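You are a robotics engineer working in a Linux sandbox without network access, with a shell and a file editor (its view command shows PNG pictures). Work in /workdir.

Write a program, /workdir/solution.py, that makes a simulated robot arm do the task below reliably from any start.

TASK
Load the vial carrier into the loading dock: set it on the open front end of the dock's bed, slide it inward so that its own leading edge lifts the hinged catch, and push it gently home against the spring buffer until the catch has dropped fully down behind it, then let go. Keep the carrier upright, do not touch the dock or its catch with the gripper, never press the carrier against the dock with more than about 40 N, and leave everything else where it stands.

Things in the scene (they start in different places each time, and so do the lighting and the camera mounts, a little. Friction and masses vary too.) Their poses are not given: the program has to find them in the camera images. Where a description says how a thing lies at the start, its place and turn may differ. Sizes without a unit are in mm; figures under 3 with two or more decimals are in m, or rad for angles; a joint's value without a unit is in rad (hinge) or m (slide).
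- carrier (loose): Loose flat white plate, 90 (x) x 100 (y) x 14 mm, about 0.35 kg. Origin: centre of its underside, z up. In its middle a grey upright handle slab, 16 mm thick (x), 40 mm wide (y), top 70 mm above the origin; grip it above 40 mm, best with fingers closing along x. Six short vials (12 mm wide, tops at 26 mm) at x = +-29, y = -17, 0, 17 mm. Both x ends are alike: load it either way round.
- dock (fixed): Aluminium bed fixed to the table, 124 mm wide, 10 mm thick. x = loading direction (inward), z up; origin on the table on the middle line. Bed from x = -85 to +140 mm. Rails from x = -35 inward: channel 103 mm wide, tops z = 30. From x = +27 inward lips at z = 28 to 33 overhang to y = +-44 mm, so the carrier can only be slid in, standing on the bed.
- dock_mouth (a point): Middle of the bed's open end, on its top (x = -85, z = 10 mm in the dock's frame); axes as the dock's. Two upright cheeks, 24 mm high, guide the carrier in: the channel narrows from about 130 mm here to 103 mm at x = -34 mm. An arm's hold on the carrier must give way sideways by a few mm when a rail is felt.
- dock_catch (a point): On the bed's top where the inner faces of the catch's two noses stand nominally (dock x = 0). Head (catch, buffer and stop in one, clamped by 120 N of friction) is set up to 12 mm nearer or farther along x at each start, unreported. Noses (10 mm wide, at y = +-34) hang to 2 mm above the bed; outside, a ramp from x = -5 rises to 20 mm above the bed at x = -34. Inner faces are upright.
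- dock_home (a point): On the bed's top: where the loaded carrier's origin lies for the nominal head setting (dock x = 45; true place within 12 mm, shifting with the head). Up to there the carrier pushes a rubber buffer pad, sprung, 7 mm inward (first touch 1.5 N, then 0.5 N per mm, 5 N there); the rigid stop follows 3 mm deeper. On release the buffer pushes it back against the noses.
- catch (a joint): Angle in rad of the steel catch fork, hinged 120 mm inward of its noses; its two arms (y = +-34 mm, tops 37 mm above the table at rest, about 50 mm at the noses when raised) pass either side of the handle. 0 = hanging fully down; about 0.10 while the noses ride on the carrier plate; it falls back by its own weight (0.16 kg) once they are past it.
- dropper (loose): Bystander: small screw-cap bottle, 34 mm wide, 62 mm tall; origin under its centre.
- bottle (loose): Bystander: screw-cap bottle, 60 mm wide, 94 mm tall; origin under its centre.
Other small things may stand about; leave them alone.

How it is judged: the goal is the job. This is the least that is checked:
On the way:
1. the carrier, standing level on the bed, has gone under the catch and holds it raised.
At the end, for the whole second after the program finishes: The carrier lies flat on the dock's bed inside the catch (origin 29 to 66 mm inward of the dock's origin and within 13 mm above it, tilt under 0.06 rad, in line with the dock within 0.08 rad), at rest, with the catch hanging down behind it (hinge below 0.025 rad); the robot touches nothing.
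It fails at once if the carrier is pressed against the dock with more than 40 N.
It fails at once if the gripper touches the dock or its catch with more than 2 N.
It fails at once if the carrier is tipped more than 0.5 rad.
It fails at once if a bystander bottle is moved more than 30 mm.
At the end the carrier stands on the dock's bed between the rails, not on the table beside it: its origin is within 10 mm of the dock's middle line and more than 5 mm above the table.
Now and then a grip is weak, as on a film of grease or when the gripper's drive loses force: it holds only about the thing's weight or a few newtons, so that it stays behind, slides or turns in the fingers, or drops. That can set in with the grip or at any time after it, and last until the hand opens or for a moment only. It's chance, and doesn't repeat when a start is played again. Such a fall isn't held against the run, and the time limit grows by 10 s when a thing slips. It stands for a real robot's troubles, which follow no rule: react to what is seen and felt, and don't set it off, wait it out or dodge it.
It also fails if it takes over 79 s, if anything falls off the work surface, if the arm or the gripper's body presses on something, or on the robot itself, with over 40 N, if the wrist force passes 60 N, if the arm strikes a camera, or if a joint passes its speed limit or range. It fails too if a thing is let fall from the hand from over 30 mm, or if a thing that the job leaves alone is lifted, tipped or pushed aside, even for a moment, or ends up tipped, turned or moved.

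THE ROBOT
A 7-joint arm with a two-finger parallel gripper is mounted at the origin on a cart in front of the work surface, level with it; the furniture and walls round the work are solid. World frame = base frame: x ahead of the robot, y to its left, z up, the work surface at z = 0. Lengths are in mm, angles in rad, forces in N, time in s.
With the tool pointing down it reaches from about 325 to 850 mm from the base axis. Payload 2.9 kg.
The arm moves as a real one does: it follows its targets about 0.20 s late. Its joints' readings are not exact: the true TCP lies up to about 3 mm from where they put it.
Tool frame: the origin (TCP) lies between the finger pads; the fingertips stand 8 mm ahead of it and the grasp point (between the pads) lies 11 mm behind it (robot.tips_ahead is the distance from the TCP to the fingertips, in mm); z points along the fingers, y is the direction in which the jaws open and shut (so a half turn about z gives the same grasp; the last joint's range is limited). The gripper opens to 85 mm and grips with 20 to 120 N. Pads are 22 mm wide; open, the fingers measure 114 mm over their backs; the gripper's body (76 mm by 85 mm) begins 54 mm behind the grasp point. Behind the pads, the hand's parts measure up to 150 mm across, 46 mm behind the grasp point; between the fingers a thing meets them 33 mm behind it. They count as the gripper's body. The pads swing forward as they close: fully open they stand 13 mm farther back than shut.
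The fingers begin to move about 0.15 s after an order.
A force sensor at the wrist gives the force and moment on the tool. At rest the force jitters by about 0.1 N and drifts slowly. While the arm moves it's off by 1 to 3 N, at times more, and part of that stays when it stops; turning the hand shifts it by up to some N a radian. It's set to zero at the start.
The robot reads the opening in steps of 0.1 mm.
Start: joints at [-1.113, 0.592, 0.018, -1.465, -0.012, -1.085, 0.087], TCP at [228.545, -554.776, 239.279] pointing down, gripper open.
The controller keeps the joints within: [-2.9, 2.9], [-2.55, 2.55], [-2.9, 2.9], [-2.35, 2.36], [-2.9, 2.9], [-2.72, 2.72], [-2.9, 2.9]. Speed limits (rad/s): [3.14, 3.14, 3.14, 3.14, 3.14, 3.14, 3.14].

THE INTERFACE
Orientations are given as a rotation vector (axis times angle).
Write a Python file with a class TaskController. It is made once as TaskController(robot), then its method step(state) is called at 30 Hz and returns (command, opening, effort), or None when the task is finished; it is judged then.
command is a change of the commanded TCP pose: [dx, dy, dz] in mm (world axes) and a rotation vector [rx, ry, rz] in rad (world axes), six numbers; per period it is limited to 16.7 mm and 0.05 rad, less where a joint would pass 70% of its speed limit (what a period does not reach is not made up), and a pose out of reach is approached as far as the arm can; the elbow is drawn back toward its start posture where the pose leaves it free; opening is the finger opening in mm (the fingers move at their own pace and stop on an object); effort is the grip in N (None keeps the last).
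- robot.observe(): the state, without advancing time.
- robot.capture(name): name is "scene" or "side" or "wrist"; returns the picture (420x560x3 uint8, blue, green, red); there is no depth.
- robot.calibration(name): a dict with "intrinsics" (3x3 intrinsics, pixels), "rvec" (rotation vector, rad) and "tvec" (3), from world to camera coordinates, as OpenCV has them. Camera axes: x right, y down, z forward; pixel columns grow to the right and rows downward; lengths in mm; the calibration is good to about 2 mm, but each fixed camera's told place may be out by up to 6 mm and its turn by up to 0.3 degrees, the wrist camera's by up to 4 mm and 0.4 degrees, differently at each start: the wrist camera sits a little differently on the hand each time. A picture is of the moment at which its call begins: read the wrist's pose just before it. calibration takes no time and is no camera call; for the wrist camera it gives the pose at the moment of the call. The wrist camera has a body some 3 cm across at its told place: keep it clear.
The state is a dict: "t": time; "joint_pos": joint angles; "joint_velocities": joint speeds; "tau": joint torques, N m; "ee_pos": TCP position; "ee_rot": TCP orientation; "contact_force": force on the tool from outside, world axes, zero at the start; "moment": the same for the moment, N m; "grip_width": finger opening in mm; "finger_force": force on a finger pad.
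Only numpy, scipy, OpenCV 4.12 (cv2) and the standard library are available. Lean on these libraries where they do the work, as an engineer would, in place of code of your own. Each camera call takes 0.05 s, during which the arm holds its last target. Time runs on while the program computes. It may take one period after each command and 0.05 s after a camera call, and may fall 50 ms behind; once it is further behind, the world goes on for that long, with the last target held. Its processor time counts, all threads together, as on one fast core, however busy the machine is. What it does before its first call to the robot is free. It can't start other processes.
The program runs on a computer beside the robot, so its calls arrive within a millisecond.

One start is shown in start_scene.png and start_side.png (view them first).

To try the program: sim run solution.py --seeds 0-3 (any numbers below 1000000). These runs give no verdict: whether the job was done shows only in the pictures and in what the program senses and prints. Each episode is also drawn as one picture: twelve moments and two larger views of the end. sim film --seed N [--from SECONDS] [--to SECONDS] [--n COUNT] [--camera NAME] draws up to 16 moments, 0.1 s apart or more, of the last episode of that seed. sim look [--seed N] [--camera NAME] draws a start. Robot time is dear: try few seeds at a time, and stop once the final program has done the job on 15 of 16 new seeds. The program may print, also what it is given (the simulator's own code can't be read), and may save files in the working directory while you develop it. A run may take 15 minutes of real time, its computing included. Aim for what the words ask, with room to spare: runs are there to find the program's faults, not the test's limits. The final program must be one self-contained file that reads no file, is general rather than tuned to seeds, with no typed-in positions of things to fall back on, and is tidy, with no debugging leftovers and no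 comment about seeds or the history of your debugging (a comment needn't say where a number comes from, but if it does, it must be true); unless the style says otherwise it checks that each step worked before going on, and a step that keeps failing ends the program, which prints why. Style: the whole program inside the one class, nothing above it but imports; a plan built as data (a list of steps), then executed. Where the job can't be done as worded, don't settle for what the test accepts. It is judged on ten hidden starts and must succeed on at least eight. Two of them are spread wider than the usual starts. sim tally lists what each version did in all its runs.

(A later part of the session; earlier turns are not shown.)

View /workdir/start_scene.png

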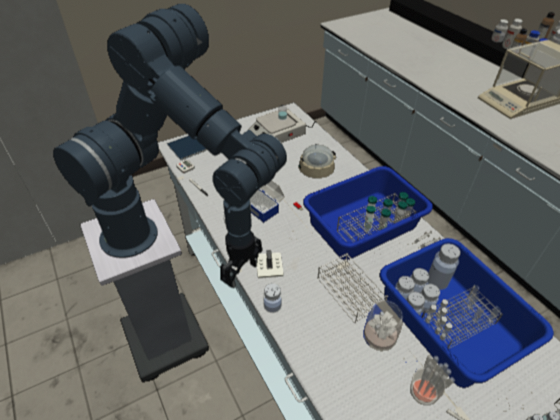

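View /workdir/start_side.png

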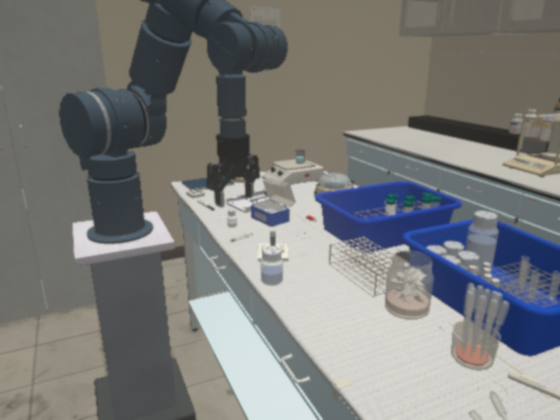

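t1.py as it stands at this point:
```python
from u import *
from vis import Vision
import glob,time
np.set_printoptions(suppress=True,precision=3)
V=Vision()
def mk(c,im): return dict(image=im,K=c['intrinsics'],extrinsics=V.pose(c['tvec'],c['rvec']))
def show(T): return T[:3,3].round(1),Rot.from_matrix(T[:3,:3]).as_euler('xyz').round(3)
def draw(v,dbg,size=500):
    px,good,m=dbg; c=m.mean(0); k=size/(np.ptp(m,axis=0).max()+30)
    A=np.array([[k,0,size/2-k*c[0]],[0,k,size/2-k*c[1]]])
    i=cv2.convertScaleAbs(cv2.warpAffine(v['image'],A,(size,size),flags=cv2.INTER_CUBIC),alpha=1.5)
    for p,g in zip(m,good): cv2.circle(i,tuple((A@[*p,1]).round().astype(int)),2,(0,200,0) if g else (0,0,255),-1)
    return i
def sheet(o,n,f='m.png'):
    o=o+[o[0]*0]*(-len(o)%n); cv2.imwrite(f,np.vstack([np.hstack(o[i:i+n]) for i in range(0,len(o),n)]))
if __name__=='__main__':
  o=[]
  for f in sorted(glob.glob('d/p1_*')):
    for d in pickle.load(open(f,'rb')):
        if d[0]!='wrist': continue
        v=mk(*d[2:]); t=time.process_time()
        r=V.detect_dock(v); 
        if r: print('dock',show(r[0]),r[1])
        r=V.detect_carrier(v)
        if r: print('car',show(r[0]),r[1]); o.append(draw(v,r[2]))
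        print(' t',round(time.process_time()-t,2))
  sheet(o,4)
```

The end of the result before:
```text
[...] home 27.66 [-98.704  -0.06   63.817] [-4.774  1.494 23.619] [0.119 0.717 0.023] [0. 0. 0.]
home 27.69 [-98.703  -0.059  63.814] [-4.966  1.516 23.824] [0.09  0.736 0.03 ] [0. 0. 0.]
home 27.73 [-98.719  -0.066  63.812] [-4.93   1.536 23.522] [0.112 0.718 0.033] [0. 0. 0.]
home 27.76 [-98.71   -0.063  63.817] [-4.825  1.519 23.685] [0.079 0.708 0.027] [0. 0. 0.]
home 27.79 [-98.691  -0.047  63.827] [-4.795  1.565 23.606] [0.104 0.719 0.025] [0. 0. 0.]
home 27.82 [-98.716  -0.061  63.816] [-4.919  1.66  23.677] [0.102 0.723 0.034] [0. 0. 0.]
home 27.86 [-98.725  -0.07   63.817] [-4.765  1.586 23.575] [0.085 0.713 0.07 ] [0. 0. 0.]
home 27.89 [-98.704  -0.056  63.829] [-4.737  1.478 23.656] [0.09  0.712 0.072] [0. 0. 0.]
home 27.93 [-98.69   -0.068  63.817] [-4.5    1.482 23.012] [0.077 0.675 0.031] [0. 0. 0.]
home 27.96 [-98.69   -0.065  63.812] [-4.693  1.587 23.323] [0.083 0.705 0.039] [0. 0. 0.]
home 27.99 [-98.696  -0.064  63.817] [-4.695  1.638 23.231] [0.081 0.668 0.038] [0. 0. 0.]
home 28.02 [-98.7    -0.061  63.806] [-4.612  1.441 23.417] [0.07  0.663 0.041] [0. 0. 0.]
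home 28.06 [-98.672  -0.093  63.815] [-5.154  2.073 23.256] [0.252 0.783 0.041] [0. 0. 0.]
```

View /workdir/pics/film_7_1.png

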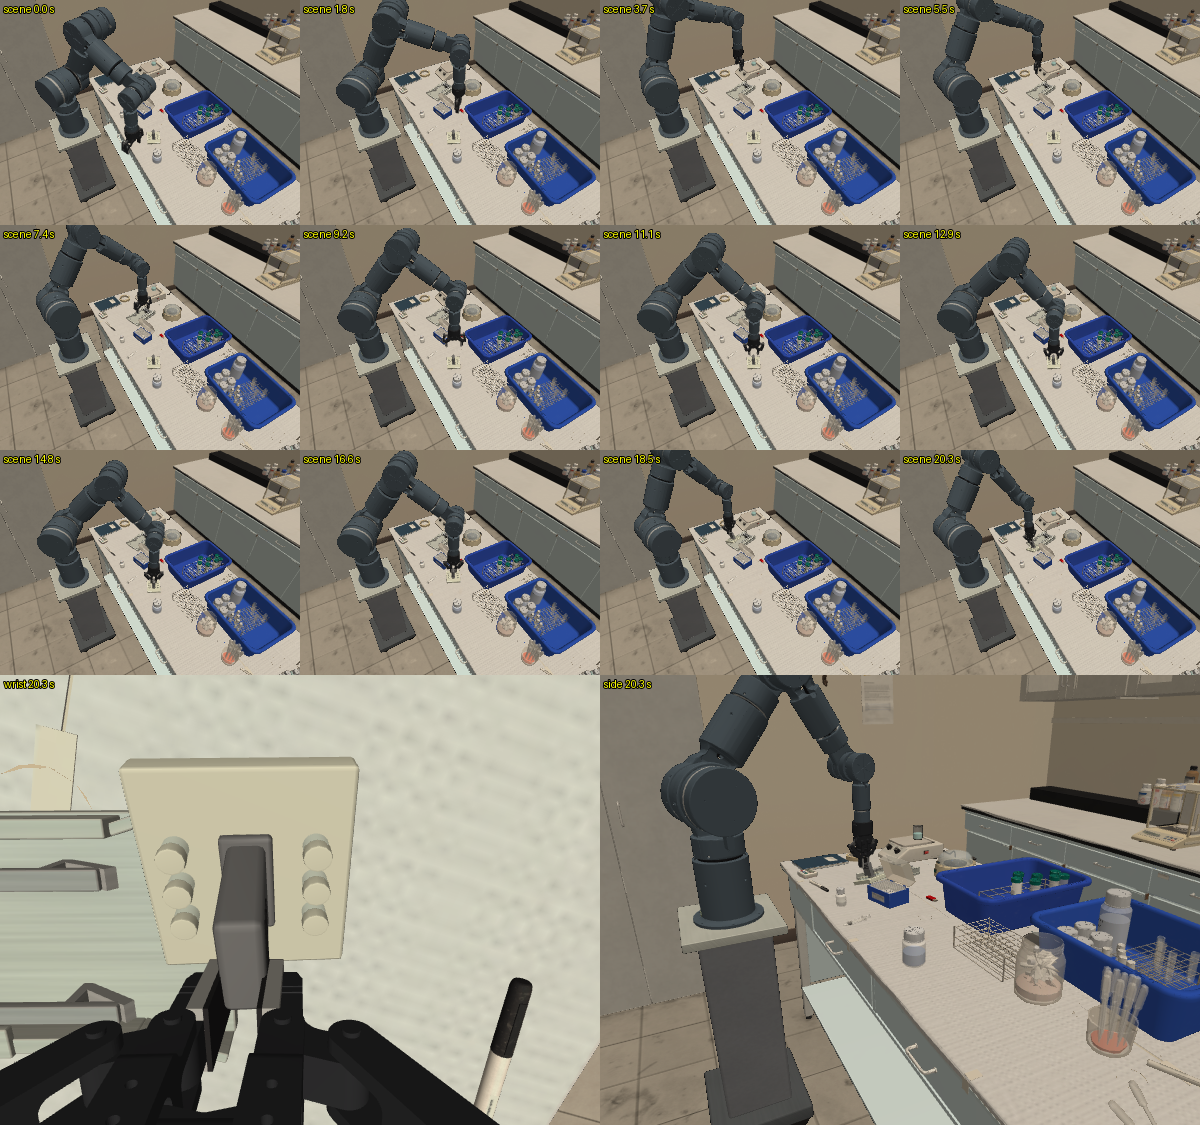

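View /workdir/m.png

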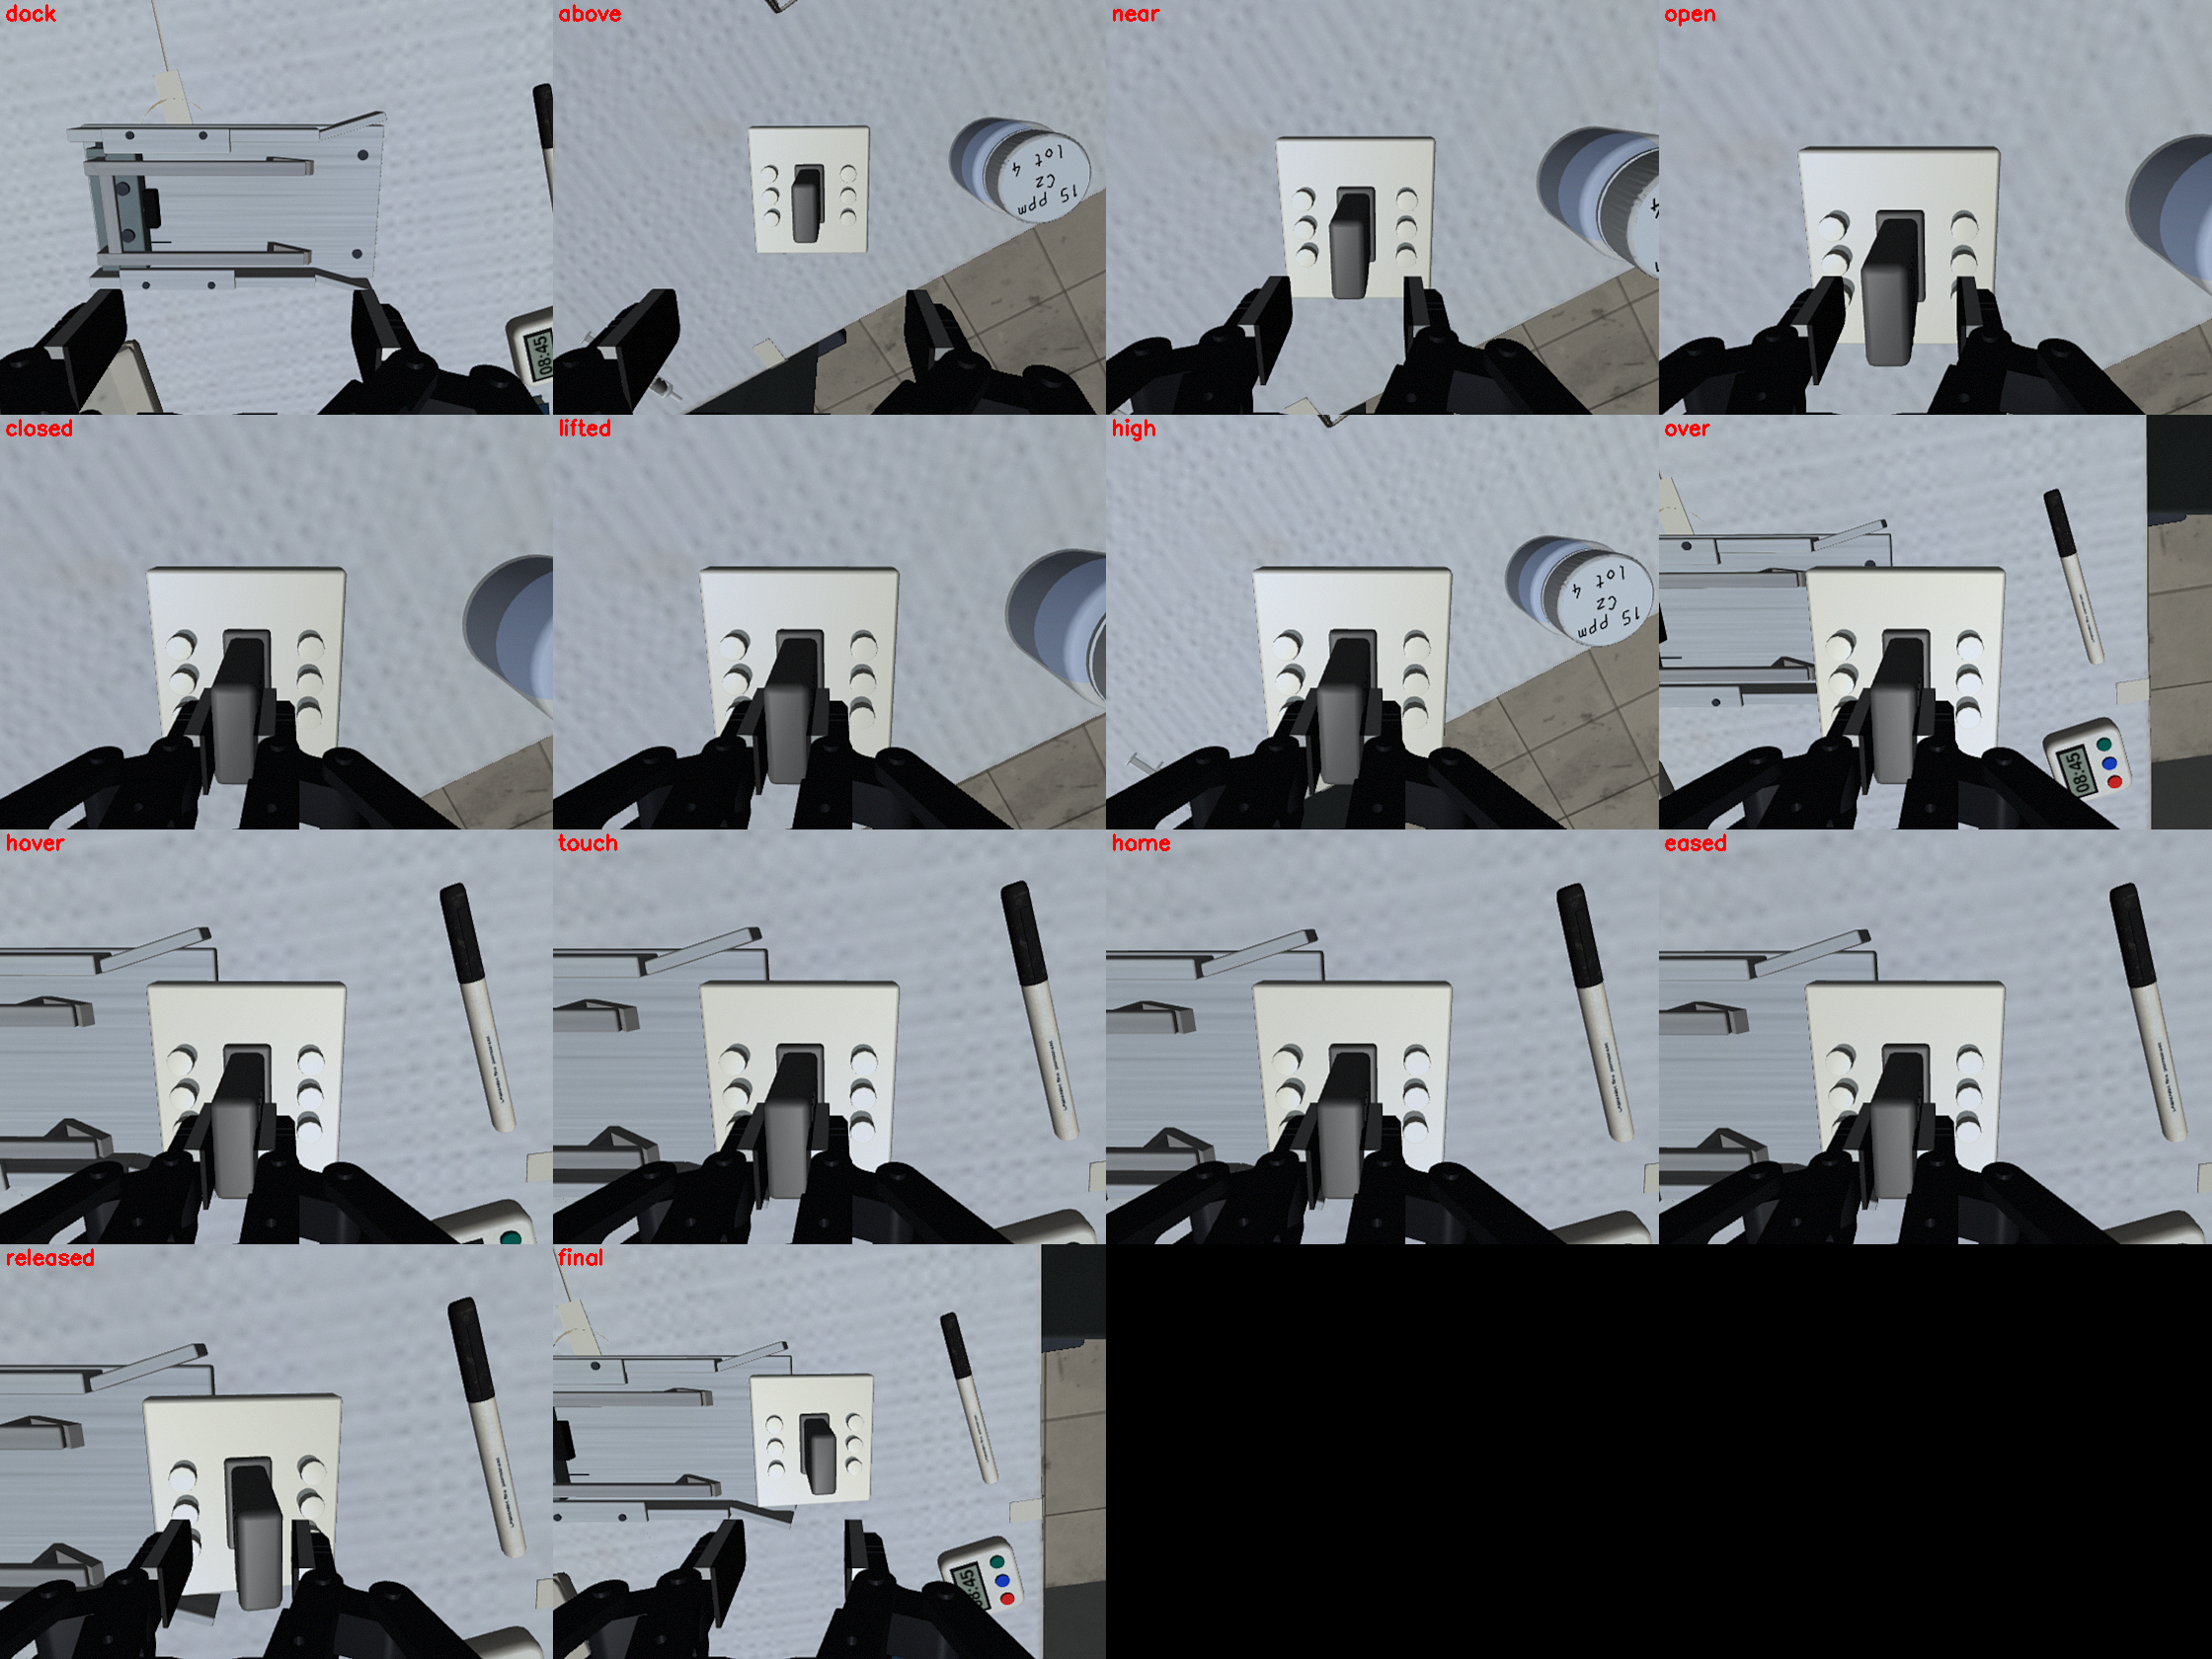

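```bash
cd /workdir; python3 -c "import matplotlib" ; cat > pl.py <<'E'
import cv2,numpy as np
def plot(t,panels,f='m.png',W=1900,H=260):
    o=[];t=np.array(t)
    for name,Y in panels:
        Y=np.array(Y,float).reshape(len(t),-1);i=np.full((H,W,3),255,'u1');lo,hi=Y.min(),Y.max()+1e-6
        X=lambda a:(60+(a-t[0])/(t[-1]-t[0])*(W-70));Z=lambda y:(H-15-(y-lo)/(hi-lo)*(H-30))
        for s in range(int(t[0])+1,int(t[-1])+1): cv2.line(i,(int(X(s)),0),(int(X(s)),H),(230,)*3);cv2.putText(i,str(s),(int(X(s)),H-2),0,.4,(0,0,0))
        st=10**np.floor(np.log10((hi-lo)/2)); st*=(5 if (hi-lo)/st>15 else 2 if (hi-lo)/st>8 else 1)
        for y in np.arange(np.ceil(lo/st)*st,hi,st): cv2.line(i,(60,int(Z(y))),(W,int(Z(y))),(220,)*3);cv2.putText(i,'%.3g'%round(y,6),(2,int(Z(y))),0,.4,(0,0,0))
        for k in range(Y.shape[1]): cv2.polylines(i,[np.c_[X(t),Z(Y[:,k])].astype('i4')],False,[(0,0,255),(0,150,0),(255,0,0),(0,0,0)][k%4],1,cv2.LINE_AA)
        cv2.putText(i,name,(70,15),0,.6,(0,0,0),2);o.append(i)
    cv2.imwrite(f,np.vstack(o))
E
cat > t3.py <<'E'
from t1 import *
from pl import plot
Vs,L,D=pickle.load(open(sorted(glob.glob('d/p2_*'))[-1],'rb'))
t=np.array([s['t'] for _,s,_ in L]);P=np.array([s['ee_pos'] for _,s,_ in L]);C=np.array([c for *_,c in L])
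cmd=np.array([228.545, -554.776, 239.279])+np.cumsum(C[:,:3],0)
dl=np.array([np.interp(t-.22,t,cmd[:,k]) for k in range(3)]).T
R=Rot.from_rotvec(L[0][1]['ee_rot']);E=[]
for (_,s,c) in L:
    R=Rot.from_rotvec(c[3:])*R; E.append((Rot.from_rotvec(s['ee_rot'])*R.inv()).as_rotvec())
plot(t,[('v',C[:,:3]*30),('meas-cmd(delayed)',np.clip(P-dl,-5,5)),('rot',np.clip(E,-.015,.015)),('F',[np.clip(s['contact_force'],-8,30) for _,s,_ in L]),('w',[min(s['grip_width'],17) for _,s,_ in L])])
E
python3 t3.py
```

View /workdir/m.png

View /workdir/pics/part_0_1.png

```text
Traceback (most recent call last):
  File "<string>", line 1, in <module>
    import matplotlib
ModuleNotFoundError: No module named 'matplotlib'
```

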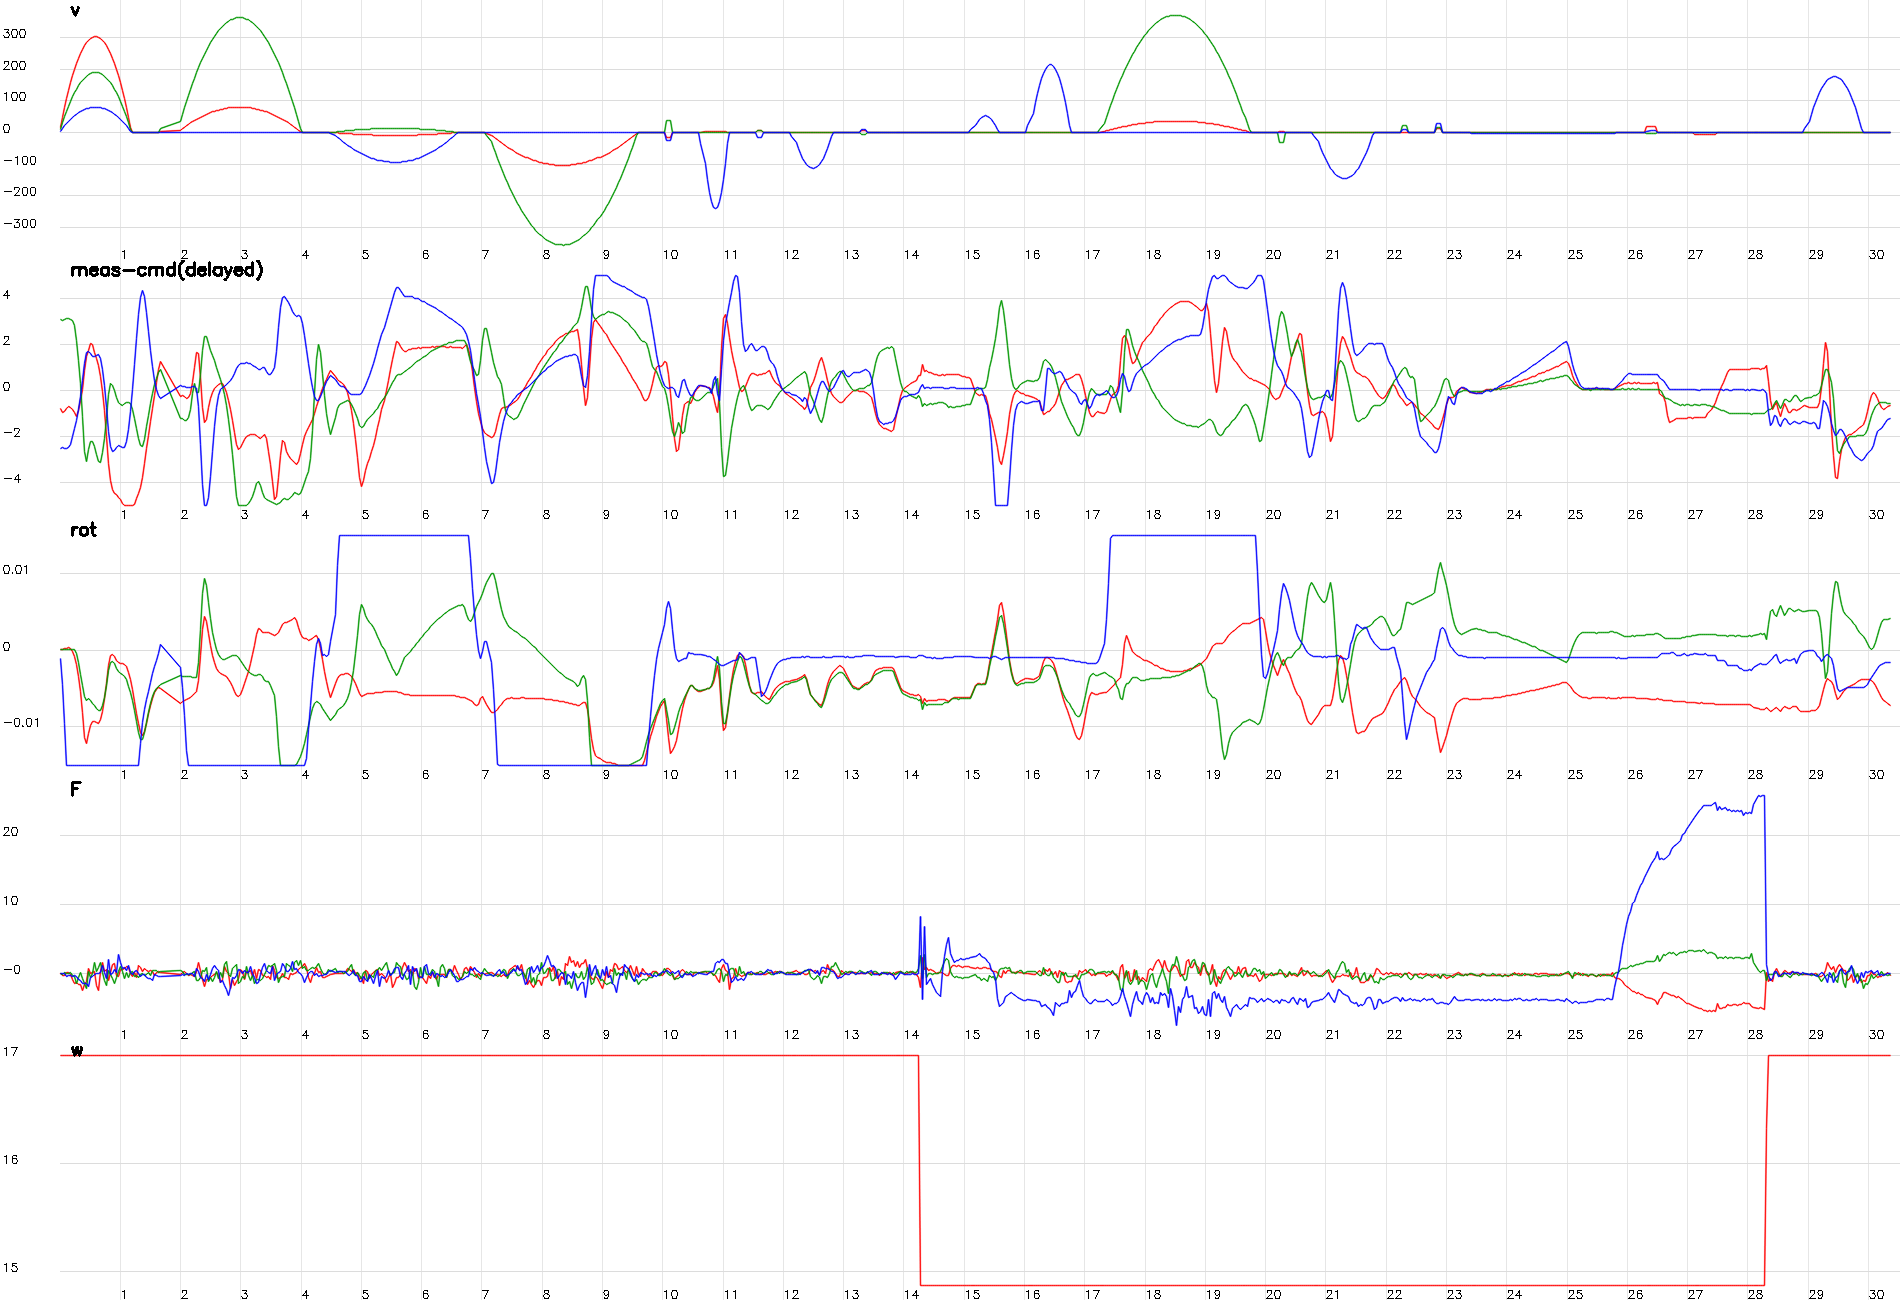

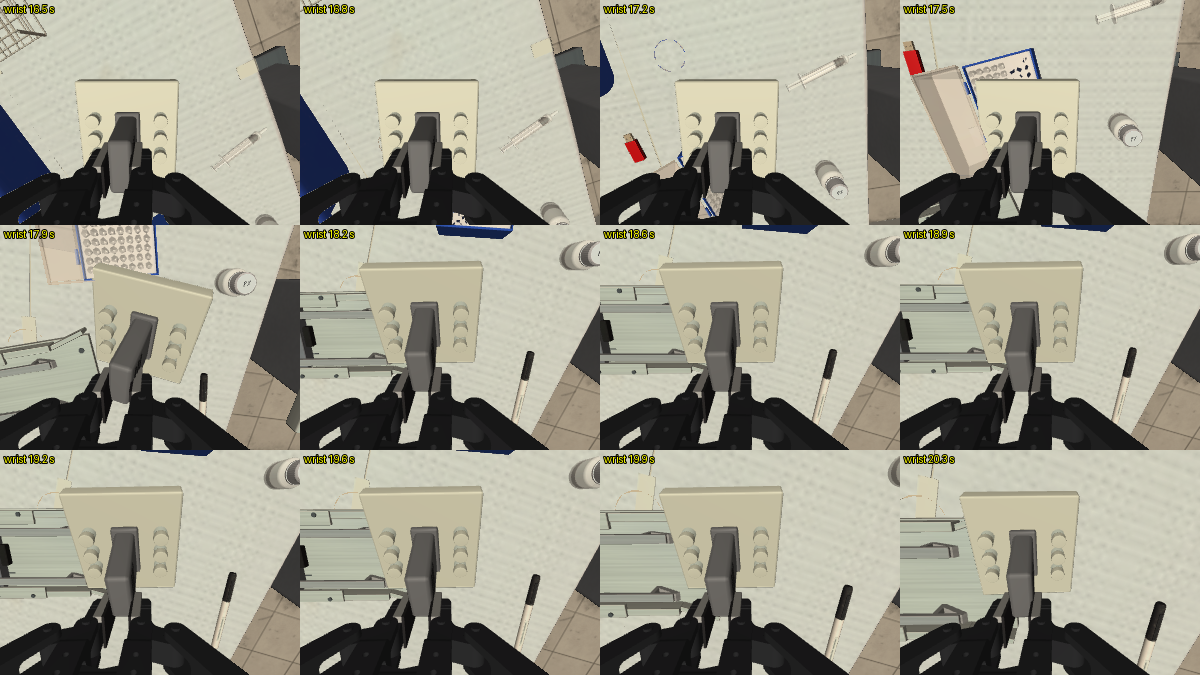

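```bash
cd /workdir; cat > t4.py <<'E'
from t1 import *
F=sorted(glob.glob('d/p1_*'))
A=pickle.load(open(F[1],'rb'))
W=[d for d in A if d[0]=='wrist']
o=[]
for d in [W[1],W[2],A[1],A[-1]]:
    v=mk(*d[2:]); i=cv2.resize(cv2.convertScaleAbs(v['image'],alpha=1.3),None,fx=2,fy=2,interpolation=cv2.INTER_CUBIC)
    for z,col in((100,(0,255,0)),(130,(0,0,255)),(160,(255,0,0))):
        for px in [(299,42),(146,94)]:
            P=V.unproject(mk(*W[1][2:]),px,z)[0]; 
            if d is W[1]: print(P)
            cv2.circle(i,tuple((V.project(v,np.eye(4),P)*2+.5).round().astype(int)),3,col,-1)
    o.append(i)
sheet(o,2)
E
python3 t4.py
```

View /workdir/m.png

```text
[ 584.154 -163.731  100.   ]
[545.626 -39.804 100.   ]
[ 580.431 -162.708  130.   ]
[545.325 -49.789 130.   ]
[ 576.707 -161.684  160.   ]
[545.024 -59.774 160.   ]
```

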